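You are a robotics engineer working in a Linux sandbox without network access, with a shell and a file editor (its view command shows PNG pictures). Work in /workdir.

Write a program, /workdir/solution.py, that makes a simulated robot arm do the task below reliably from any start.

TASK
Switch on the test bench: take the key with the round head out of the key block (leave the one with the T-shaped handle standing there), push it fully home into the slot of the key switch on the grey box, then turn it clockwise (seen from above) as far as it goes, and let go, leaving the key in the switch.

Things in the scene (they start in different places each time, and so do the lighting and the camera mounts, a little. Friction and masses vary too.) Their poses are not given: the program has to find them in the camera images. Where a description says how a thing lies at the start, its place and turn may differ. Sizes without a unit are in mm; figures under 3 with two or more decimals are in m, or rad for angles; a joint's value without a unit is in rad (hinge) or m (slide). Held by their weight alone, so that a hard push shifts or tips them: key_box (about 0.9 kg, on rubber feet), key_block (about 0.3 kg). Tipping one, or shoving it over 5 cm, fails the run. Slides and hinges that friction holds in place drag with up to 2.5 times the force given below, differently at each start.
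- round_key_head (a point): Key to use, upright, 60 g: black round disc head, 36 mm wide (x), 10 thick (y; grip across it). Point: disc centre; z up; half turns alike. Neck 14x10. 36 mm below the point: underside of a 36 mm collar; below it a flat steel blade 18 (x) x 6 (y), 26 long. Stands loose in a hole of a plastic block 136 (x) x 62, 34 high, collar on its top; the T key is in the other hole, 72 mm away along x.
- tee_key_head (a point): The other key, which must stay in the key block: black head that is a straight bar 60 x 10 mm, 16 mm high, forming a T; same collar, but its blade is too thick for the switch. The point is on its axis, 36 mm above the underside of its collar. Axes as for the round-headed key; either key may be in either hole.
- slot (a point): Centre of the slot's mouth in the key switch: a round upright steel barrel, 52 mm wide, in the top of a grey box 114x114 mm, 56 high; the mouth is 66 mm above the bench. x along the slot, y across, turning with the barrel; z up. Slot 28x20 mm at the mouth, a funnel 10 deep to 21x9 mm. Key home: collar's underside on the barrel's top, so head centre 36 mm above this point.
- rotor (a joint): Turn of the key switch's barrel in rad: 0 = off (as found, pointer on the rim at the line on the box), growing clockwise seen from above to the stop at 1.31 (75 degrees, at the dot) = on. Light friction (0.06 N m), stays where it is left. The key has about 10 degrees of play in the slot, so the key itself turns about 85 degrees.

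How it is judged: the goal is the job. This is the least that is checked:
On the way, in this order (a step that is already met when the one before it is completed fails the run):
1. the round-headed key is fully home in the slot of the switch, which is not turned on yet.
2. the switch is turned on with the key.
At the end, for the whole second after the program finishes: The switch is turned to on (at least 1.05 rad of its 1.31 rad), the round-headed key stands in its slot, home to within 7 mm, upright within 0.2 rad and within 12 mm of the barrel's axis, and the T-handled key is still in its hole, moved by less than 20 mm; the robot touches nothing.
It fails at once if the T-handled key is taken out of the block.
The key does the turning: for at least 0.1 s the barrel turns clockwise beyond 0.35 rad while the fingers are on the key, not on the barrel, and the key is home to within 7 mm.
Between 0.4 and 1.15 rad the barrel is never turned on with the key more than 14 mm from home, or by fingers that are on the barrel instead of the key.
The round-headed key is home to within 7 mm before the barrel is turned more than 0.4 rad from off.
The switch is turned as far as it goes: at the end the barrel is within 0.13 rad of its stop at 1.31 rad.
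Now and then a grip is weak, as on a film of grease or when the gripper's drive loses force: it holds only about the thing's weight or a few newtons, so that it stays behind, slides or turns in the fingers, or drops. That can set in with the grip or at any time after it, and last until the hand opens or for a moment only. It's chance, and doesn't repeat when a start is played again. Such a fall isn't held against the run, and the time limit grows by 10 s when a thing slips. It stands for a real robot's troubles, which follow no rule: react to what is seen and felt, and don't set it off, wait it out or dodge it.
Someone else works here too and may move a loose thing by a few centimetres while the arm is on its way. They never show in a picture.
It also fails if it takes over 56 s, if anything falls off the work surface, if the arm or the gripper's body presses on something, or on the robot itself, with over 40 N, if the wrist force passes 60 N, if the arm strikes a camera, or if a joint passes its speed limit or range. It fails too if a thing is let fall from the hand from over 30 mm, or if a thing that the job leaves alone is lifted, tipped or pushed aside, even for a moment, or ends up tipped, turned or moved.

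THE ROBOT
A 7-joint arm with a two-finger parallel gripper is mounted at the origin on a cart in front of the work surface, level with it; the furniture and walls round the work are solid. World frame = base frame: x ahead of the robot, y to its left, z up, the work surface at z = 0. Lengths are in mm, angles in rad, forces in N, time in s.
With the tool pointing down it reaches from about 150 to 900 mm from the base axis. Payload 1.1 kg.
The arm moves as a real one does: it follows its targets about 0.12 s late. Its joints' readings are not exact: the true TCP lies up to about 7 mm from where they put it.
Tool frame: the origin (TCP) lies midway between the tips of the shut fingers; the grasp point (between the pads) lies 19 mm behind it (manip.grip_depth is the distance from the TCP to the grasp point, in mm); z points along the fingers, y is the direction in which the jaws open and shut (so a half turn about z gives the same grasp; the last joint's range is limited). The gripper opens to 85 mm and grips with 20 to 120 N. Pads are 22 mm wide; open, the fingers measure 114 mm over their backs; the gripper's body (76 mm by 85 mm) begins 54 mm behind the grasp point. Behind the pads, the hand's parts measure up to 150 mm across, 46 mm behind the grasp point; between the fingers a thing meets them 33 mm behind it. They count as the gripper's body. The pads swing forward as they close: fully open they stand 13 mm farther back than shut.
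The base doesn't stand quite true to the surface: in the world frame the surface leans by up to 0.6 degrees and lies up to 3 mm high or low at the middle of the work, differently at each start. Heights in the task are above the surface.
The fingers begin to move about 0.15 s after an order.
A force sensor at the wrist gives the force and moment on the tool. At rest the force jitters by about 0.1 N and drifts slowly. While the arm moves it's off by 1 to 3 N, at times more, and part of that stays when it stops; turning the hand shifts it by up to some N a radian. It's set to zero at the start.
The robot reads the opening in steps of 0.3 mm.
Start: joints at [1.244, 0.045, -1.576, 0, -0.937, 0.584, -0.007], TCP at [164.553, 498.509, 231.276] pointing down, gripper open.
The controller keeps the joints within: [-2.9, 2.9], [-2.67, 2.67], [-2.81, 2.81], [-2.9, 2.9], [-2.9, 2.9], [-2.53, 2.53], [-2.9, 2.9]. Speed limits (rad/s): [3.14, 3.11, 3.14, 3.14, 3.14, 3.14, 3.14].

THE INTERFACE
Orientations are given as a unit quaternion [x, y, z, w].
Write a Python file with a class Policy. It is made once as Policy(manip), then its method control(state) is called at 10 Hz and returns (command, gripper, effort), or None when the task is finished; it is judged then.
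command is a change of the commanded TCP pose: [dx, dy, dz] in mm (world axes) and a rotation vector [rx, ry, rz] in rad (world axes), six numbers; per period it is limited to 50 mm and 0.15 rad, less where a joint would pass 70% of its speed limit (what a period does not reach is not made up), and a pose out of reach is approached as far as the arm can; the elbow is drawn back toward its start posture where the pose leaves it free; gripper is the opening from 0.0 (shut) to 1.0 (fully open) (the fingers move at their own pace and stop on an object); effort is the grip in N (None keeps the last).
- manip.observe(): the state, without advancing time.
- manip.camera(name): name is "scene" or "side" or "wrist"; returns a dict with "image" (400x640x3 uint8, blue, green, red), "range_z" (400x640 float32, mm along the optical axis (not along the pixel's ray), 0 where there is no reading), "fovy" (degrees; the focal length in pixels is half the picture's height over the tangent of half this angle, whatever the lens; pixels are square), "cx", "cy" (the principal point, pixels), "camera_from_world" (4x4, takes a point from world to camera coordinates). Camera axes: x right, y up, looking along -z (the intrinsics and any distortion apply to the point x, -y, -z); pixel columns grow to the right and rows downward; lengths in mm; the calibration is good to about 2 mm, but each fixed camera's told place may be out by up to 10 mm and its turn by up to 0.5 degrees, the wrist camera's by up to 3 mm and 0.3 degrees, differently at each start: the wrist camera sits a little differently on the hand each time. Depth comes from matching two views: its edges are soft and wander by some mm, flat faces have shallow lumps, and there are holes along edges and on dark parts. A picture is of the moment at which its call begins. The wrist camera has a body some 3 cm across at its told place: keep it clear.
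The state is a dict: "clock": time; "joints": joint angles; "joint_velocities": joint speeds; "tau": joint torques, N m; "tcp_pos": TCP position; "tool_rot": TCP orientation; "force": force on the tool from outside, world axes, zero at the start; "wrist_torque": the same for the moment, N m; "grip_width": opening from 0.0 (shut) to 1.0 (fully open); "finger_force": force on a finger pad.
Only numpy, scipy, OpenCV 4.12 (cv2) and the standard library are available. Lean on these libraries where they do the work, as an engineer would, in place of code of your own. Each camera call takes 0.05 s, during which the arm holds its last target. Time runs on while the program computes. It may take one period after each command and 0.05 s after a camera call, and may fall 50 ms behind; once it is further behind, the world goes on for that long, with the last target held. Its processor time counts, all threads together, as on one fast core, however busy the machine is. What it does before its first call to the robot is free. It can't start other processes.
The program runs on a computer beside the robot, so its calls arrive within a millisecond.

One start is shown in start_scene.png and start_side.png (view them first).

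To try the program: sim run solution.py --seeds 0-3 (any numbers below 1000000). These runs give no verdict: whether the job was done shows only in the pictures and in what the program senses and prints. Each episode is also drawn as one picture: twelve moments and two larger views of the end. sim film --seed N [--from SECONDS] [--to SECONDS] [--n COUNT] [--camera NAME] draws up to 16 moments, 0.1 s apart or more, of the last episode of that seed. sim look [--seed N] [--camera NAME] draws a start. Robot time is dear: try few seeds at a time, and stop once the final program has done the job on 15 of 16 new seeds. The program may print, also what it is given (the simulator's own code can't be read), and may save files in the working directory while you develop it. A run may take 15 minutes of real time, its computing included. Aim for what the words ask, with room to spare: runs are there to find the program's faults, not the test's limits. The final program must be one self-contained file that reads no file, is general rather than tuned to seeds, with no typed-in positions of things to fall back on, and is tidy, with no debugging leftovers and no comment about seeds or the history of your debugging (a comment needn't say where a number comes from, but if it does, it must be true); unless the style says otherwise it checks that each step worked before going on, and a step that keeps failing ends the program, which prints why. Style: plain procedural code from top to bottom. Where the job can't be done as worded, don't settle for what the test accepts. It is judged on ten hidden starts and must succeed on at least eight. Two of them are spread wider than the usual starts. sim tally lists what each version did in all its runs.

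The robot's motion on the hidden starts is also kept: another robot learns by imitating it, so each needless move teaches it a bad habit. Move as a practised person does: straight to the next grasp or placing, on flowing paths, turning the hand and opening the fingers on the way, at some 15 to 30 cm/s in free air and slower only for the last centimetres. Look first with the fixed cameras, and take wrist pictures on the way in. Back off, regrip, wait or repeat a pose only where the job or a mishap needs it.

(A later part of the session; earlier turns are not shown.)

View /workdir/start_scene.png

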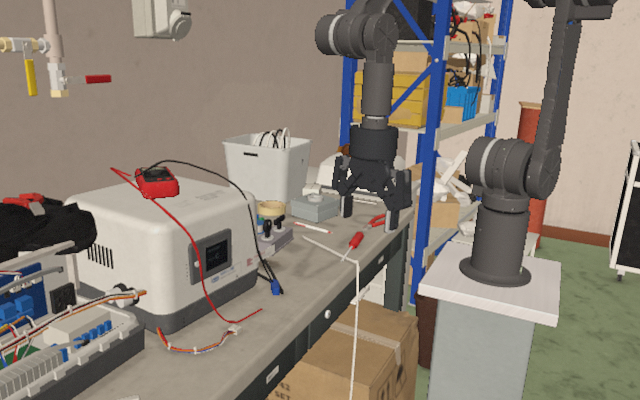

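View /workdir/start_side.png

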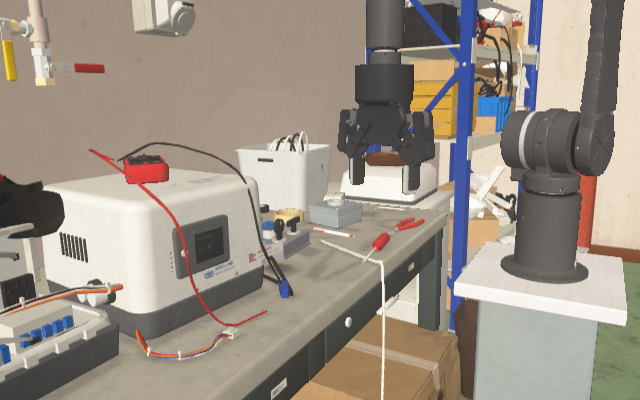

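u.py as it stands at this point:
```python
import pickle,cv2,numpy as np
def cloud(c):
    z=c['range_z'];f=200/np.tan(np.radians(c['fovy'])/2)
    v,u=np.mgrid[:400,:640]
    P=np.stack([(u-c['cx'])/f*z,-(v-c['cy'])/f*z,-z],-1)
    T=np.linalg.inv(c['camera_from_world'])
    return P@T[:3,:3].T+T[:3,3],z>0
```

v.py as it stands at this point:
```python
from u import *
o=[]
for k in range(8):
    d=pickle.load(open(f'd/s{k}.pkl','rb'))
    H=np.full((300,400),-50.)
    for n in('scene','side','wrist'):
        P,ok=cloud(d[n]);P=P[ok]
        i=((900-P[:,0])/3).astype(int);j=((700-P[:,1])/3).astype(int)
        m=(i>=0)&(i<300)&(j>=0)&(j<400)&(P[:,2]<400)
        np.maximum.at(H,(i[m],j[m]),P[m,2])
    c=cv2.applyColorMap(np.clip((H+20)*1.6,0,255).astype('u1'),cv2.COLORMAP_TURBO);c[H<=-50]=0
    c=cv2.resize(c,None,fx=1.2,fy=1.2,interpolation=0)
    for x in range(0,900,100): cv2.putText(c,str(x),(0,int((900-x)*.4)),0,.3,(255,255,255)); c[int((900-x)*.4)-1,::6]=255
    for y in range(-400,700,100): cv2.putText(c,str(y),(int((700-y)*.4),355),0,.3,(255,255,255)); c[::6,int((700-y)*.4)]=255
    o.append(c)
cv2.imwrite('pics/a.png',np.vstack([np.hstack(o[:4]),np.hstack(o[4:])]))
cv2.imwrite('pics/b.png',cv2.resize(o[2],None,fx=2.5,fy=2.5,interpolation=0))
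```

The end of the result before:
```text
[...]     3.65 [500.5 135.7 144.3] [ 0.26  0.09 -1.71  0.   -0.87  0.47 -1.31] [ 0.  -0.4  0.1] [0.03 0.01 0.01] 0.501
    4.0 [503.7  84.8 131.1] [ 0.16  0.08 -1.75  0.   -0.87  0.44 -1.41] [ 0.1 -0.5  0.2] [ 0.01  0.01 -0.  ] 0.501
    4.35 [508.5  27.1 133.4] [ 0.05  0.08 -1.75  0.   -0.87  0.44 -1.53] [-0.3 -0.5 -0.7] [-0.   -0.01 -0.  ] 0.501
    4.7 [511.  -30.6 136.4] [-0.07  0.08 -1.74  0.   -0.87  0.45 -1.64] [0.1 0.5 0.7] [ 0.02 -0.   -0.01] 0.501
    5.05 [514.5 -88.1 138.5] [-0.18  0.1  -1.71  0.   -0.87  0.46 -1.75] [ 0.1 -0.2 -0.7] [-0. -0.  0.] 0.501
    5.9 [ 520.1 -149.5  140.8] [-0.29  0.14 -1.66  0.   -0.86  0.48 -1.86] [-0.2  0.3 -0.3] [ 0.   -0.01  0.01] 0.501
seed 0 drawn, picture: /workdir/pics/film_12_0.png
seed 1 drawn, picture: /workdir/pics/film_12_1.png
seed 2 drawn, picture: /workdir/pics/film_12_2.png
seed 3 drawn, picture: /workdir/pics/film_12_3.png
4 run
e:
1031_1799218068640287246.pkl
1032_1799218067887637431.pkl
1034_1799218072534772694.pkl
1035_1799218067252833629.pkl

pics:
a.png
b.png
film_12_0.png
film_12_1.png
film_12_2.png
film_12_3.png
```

```bash
cd /workdir; cat > v.py <<'E'
from u import *
import glob
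fs=sorted(glob.glob('e/*'))
o=[]
for f in fs:
    fx,L=pickle.load(open(f,'rb'))
    o.append(np.hstack([L[i][1]['image'] for i in (6,9,11)]))
cv2.imwrite('pics/a.png',np.vstack(o))
o=[]
for f in fs:
    fx,L=pickle.load(open(f,'rb'))
    r=[]
    for i in (13,16):
        r.append(L[i][1]['image'])
    z=L[11][1]['range_z'];c=cv2.applyColorMap(np.clip((z-100),0,255).astype('u1'),cv2.COLORMAP_TURBO); c[z==0]=0
    o.append(np.hstack(r+[c]))
cv2.imwrite('pics/b.png',np.vstack(o))
E
python3 v.py
```

View /workdir/pics/a.png

View /workdir/pics/b.png

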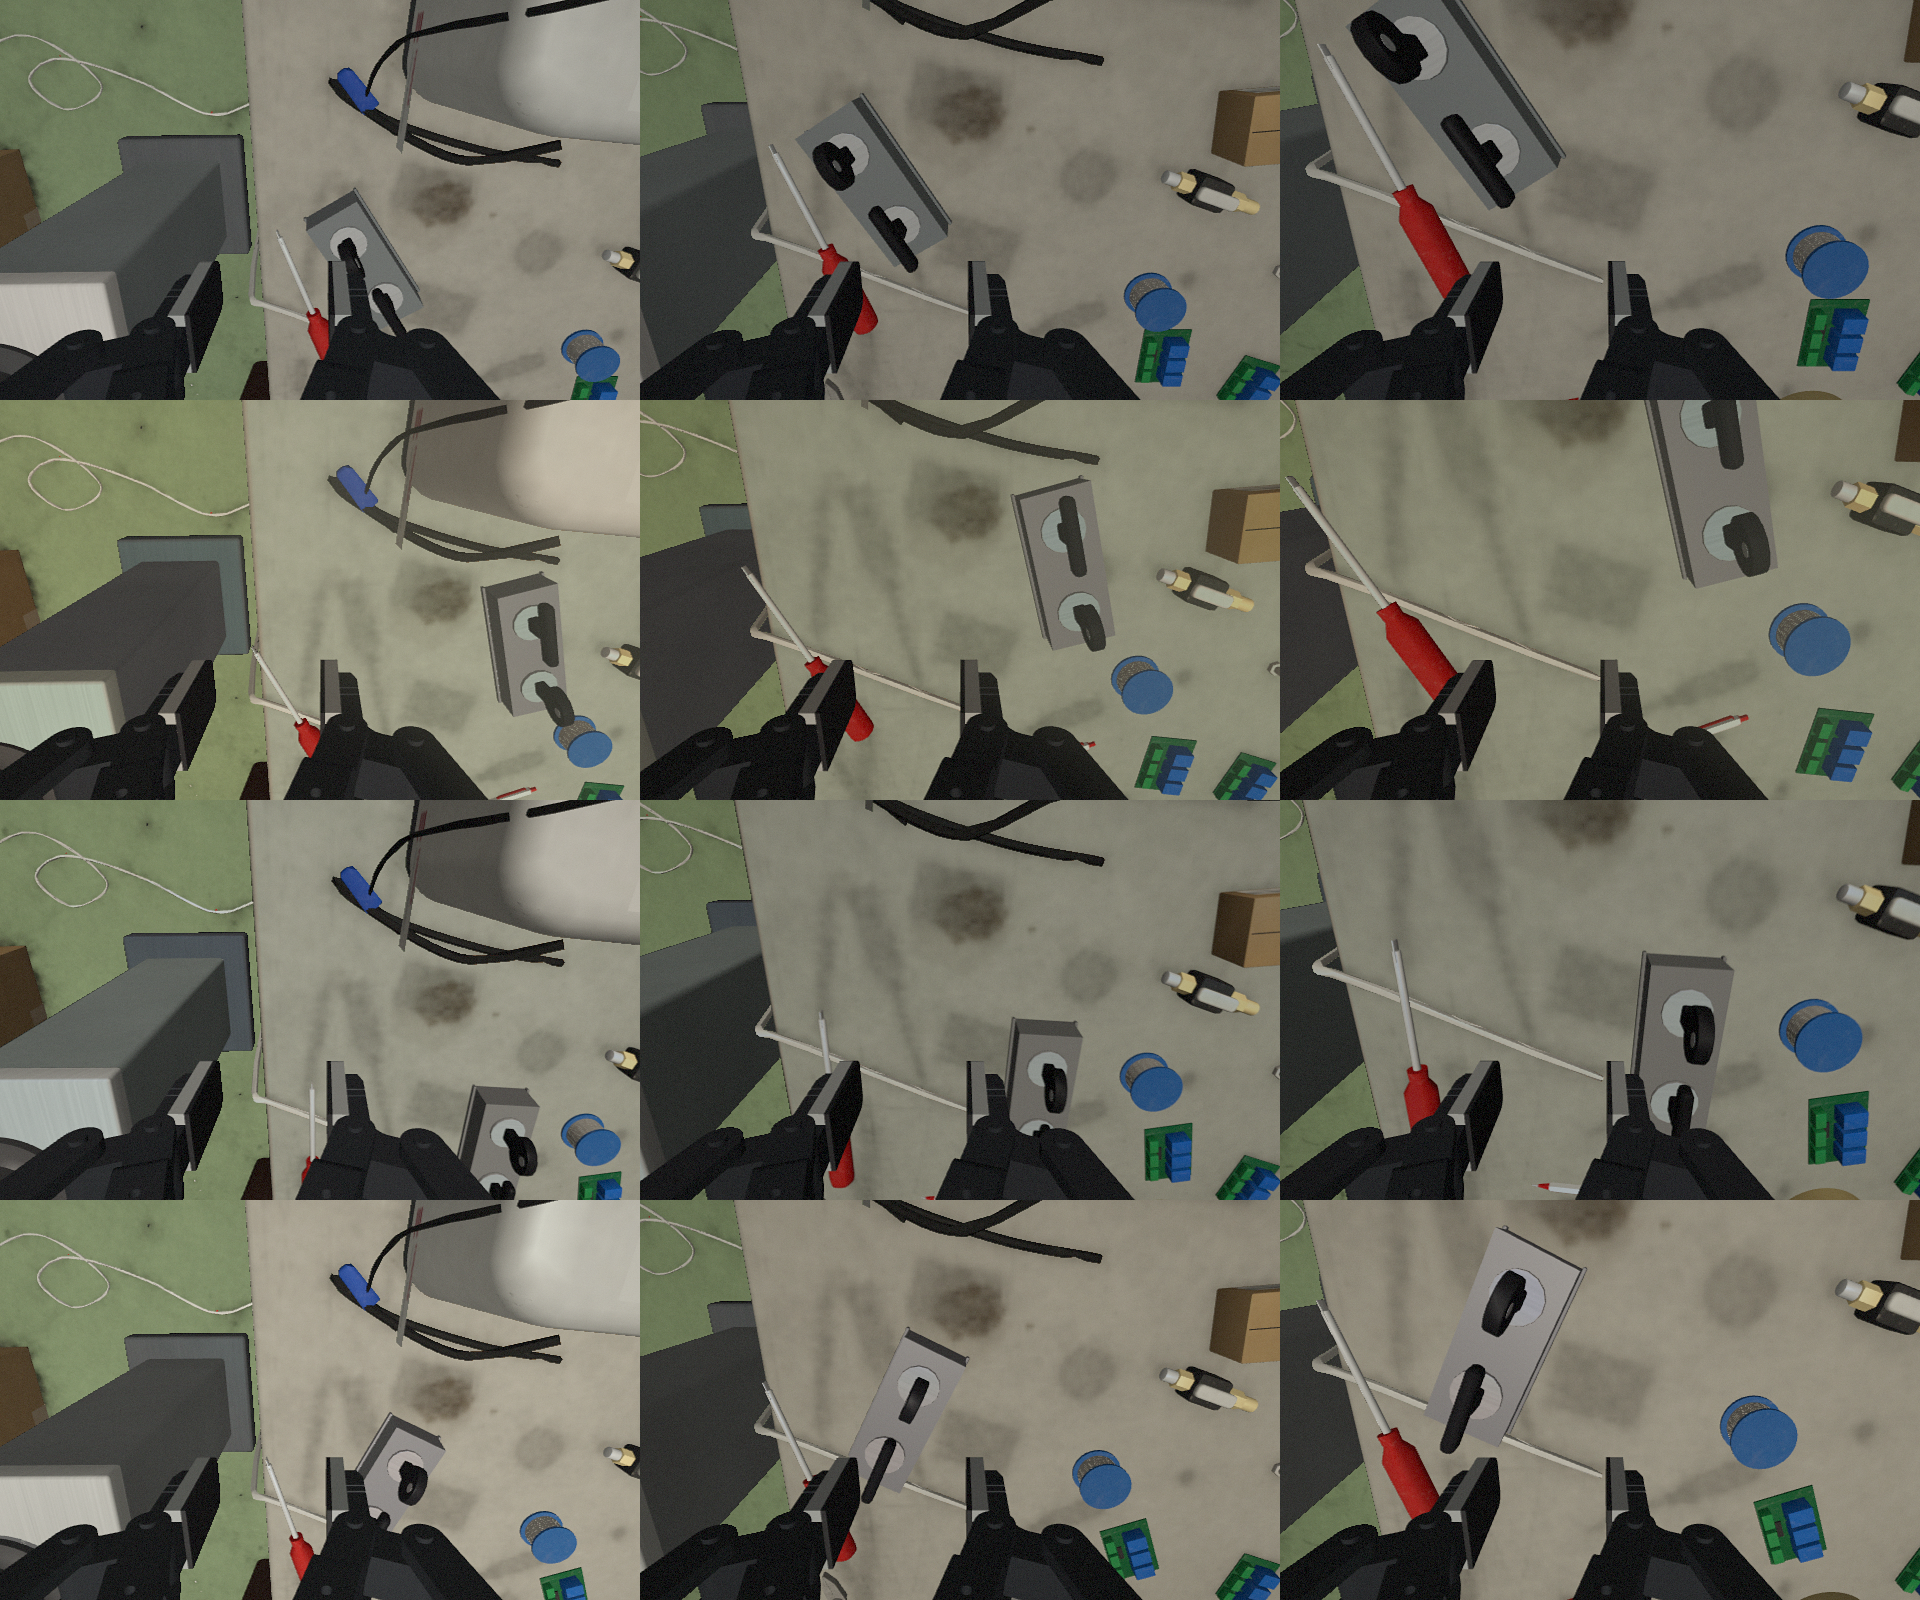

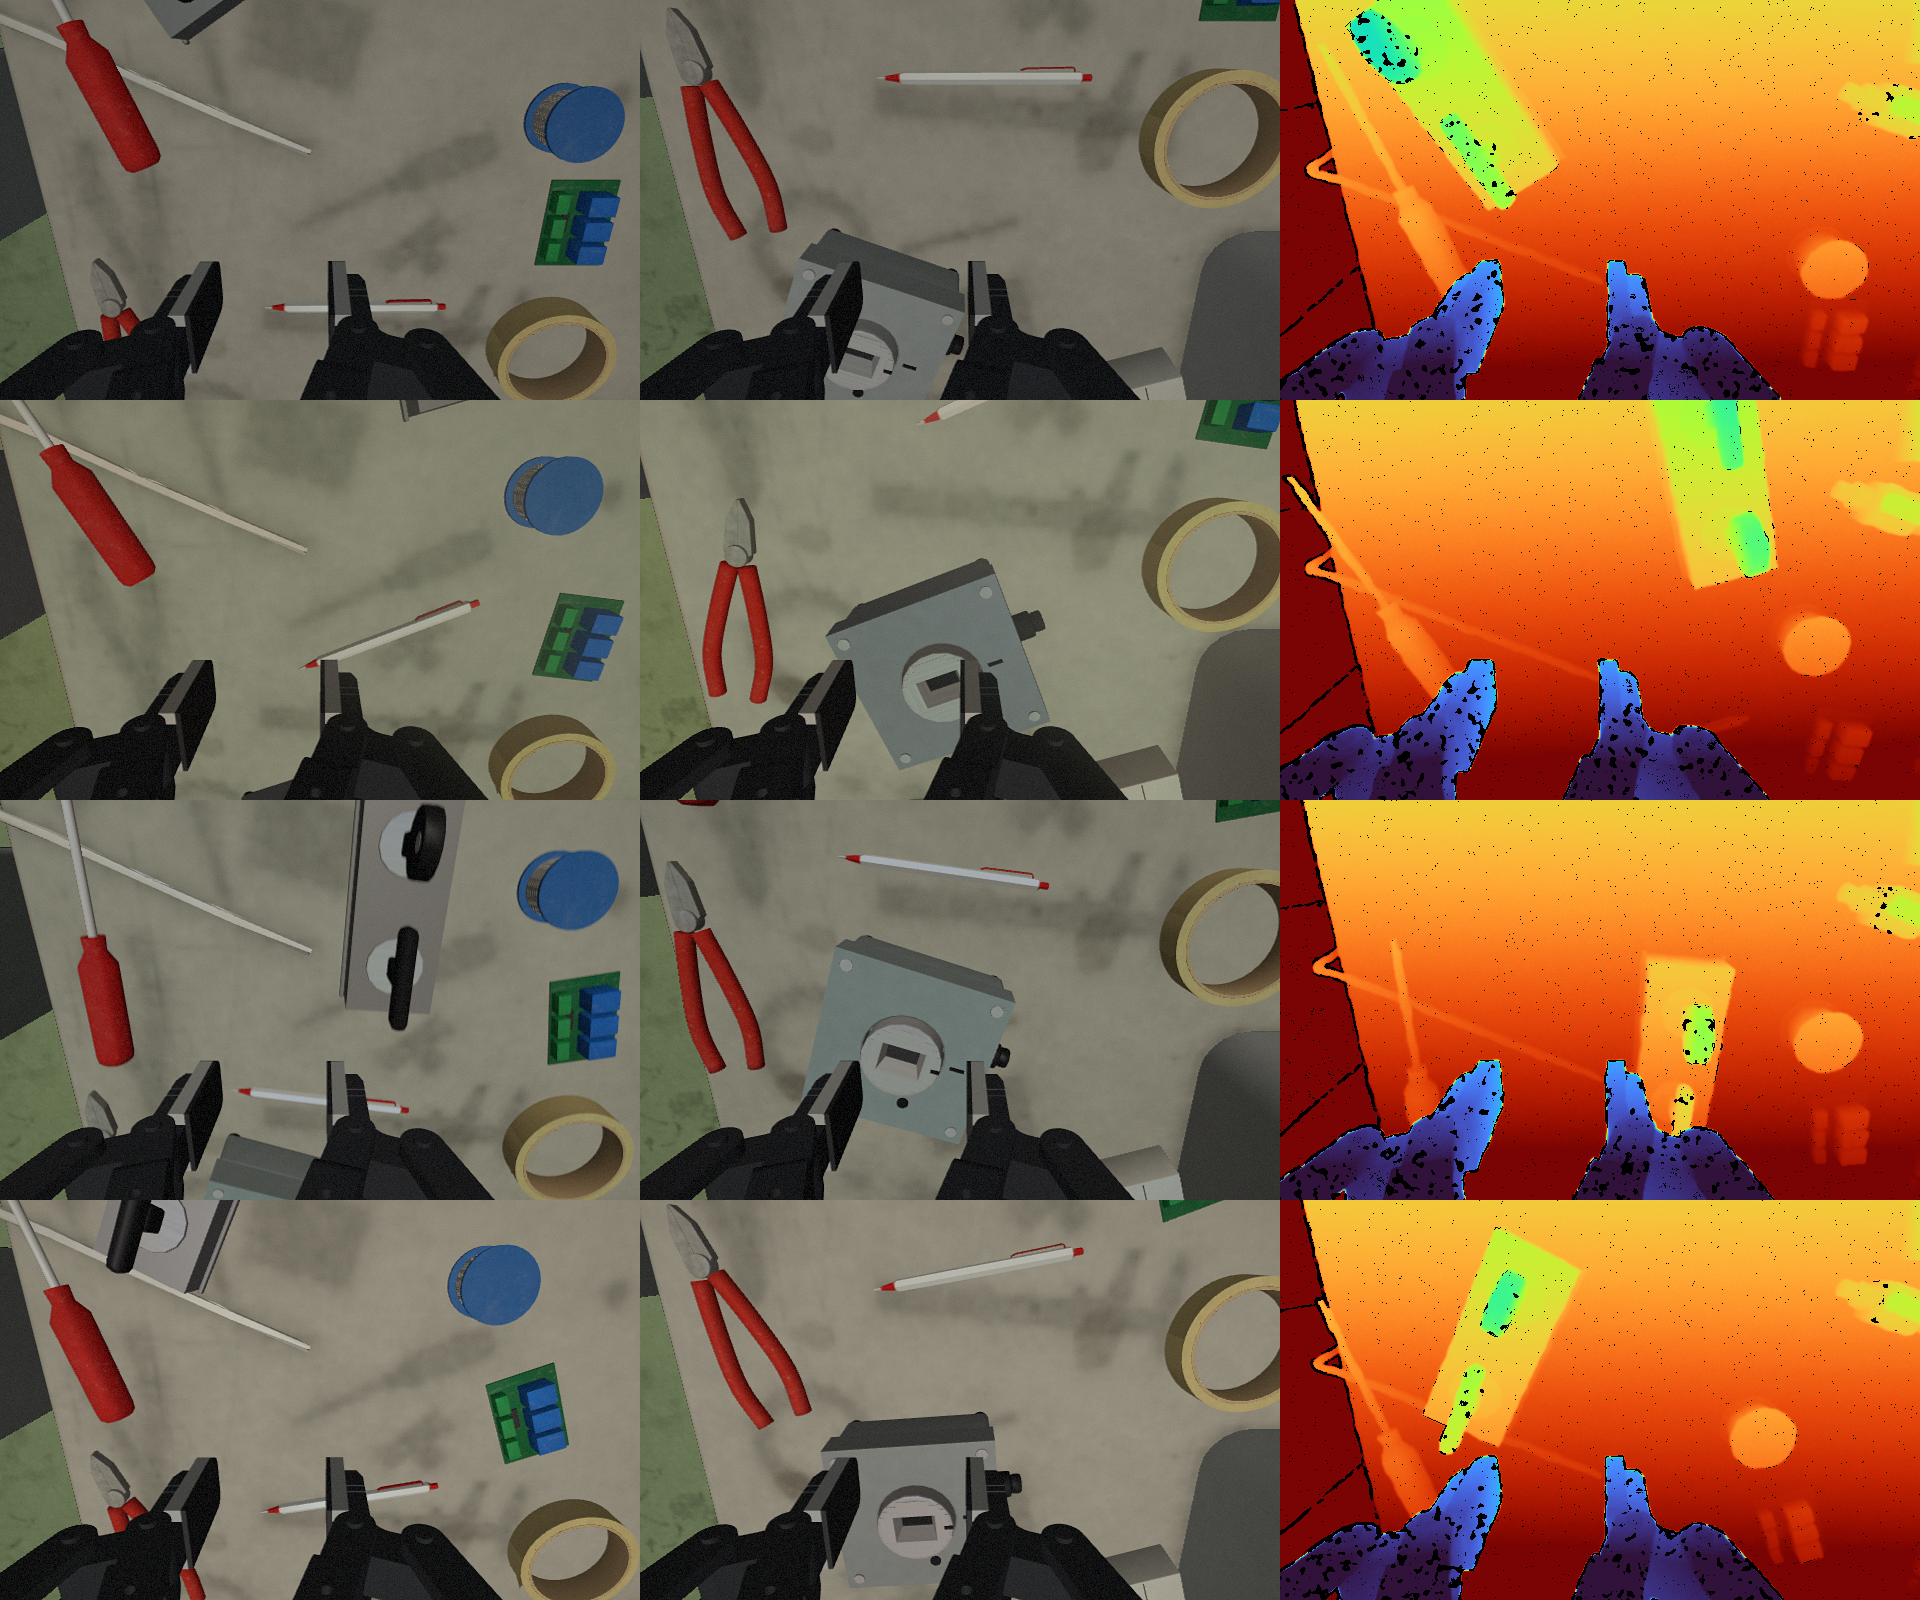

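```bash
cd /workdir; cat > v.py <<'E'
from u import *
import glob
from scipy.spatial.transform import Rotation as R
import matplotlib
E
python3 v.py; cat > v.py <<'E'
from u import *
import glob
from scipy.spatial.transform import Rotation as R
np.set_printoptions(precision=2,suppress=True,linewidth=200)
fs=sorted(glob.glob('e/*'))
def sc(a,b,col,ra,rb,s,grid=10):
    im=np.full((int((rb[1]-rb[0])*s),int((ra[1]-ra[0])*s),3),255,'u1')
    for g in range(-1000,1000,grid):
        cv2.line(im,(int((g-ra[0])*s),0),(int((g-ra[0])*s),9999),(220,220,220) if g else (255,150,150));cv2.line(im,(0,int((rb[1]-g)*s)),(9999,int((rb[1]-g)*s)),(220,220,220) if g else (255,150,150))
    i=((rb[1]-b)*s).astype(int);j=((a-ra[0])*s).astype(int);m=(i>=0)&(j>=0)&(i<im.shape[0])&(j<im.shape[1])
    im[i[m],j[m]]=col[m] if np.ndim(col)==2 else col
    return im
if __name__=='__main__':
  o=[]
  for f in fs:
    fx,L=pickle.load(open(f,'rb'))
    r=[]
    for k in (9,):
        st,c=L[k]
        Rt=R.from_quat(st['tool_rot']).as_matrix();T=np.linalg.inv(c['camera_from_world'])
        print((T[:3,3]-st['tcp_pos'])@Rt, R.from_matrix(Rt.T@T[:3,:3]).as_rotvec())
        P,ok=cloud(c);Q=(P[ok]-st['tcp_pos'])@Rt
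        m=Q[:,2]<10;Q=Q[m]
        r+=[sc(Q[:,1],-Q[:,2],(0,0,0),(-70,70),(-10,70),5),sc(Q[:,0],-Q[:,2],(0,0,0),(-40,40),(-10,70),5),sc(Q[Q[:,2]>-35,1],Q[Q[:,2]>-35,0],(0,0,0),(-70,70),(-40,40),5)]
    o.append(np.hstack(r))
    for k in (6,9,11,13,16):
        P,ok=cloud(L[k][1]);Q=P[ok];Q=Q[(abs(Q[:,2])<12)&(Q[:,0]>330)]
        for t in(6,3,2):
            A=np.c_[Q[:,:2]-[500,0],np.ones(len(Q))];w=np.linalg.lstsq(A,Q[:,2],rcond=None)[0];e=Q[:,2]-A@w;Q=Q[abs(e)<t]
        print(k,w*[57,57,1],e.std())
  cv2.imwrite('pics/a.png',np.vstack(o))
  fx,L=pickle.load(open(fs[2],'rb'))
  H=np.full((300,400),-50.)
  for c in list(fx.values())+[l[1] for l in L]:
        P,ok=cloud(c);
        if c['fovy']>50: ok&=c['range_z']>175
        P=P[ok]
        i=((900-P[:,0])/3).astype(int);j=((700-P[:,1])/3).astype(int)
        m=(i>=0)&(i<300)&(j>=0)&(j<400)&(P[:,2]<500)
        np.maximum.at(H,(i[m],j[m]),P[m,2])
  c=cv2.applyColorMap(np.clip((H+20)*.75,0,255).astype('u1'),cv2.COLORMAP_TURBO);c[H<=-50]=0
  c=cv2.resize(c,None,fx=3,fy=3,interpolation=0)
  for x in range(0,900,50):
    for y in range(-450,700,50): cv2.putText(c,str(int(H[min(299,(900-x)//3),(700-y)//3])),(700-y,900-x),0,.35,(255,255,255))
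  cv2.imwrite('pics/b.png',c)
E
python3 v.py
```

View /workdir/pics/a.png

View /workdir/pics/b.png

```text
[  84.01   21.02 -143.1 ] [2.04 2.04 0.34]
6 [-0.43  0.48  0.82] 0.8183830528392458
9 [-0.37  0.51  1.56] 0.7999162409667008
11 [-0.33  0.53  1.81] 0.7523772197094505
13 [-0.27  0.55  2.26] 0.758134017460255
16 [-0.2   0.58  2.99] 0.7659589437174403
[  84.01   21.02 -143.1 ] [2.04 2.04 0.34]
6 [-0.71  0.11 -3.18] 0.8252733103907817
9 [-0.65  0.14 -2.69] 0.8062652317679053
11 [-0.62  0.15 -2.27] 0.7519806303529727
13 [-0.56  0.18 -1.86] 0.7538184521860715
16 [-0.48  0.19 -1.27] 0.7726534004629427
[  84.01   21.02 -143.1 ] [2.04 2.04 0.34]
6 [ 0.07  0.61 -3.58] 0.8229125375575334
9 [ 0.13  0.65 -3.54] 0.8021980538965984
11 [ 0.16  0.65 -3.26] 0.7602280764619563
13 [ 0.22  0.68 -2.75] 0.7856120642561965
16 [ 0.3   0.7  -1.97] 0.7671887030805381
[  84.01   21.02 -143.1 ] [2.04 2.04 0.34]
6 [ 0.26  0.3  -5.29] 0.825883713642068
9 [ 0.32  0.34 -4.76] 0.8075207739122738
11 [ 0.35  0.35 -4.39] 0.756749213943952
13 [ 0.4   0.37 -3.96] 0.763658846941627
16 [ 0.48  0.39 -3.4 ] 0.7624761677568473
Traceback (most recent call last):
  File "/workdir/v.py", line 4, in <module>
    import matplotlib
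ModuleNotFoundError: No module named 'matplotlib'
```

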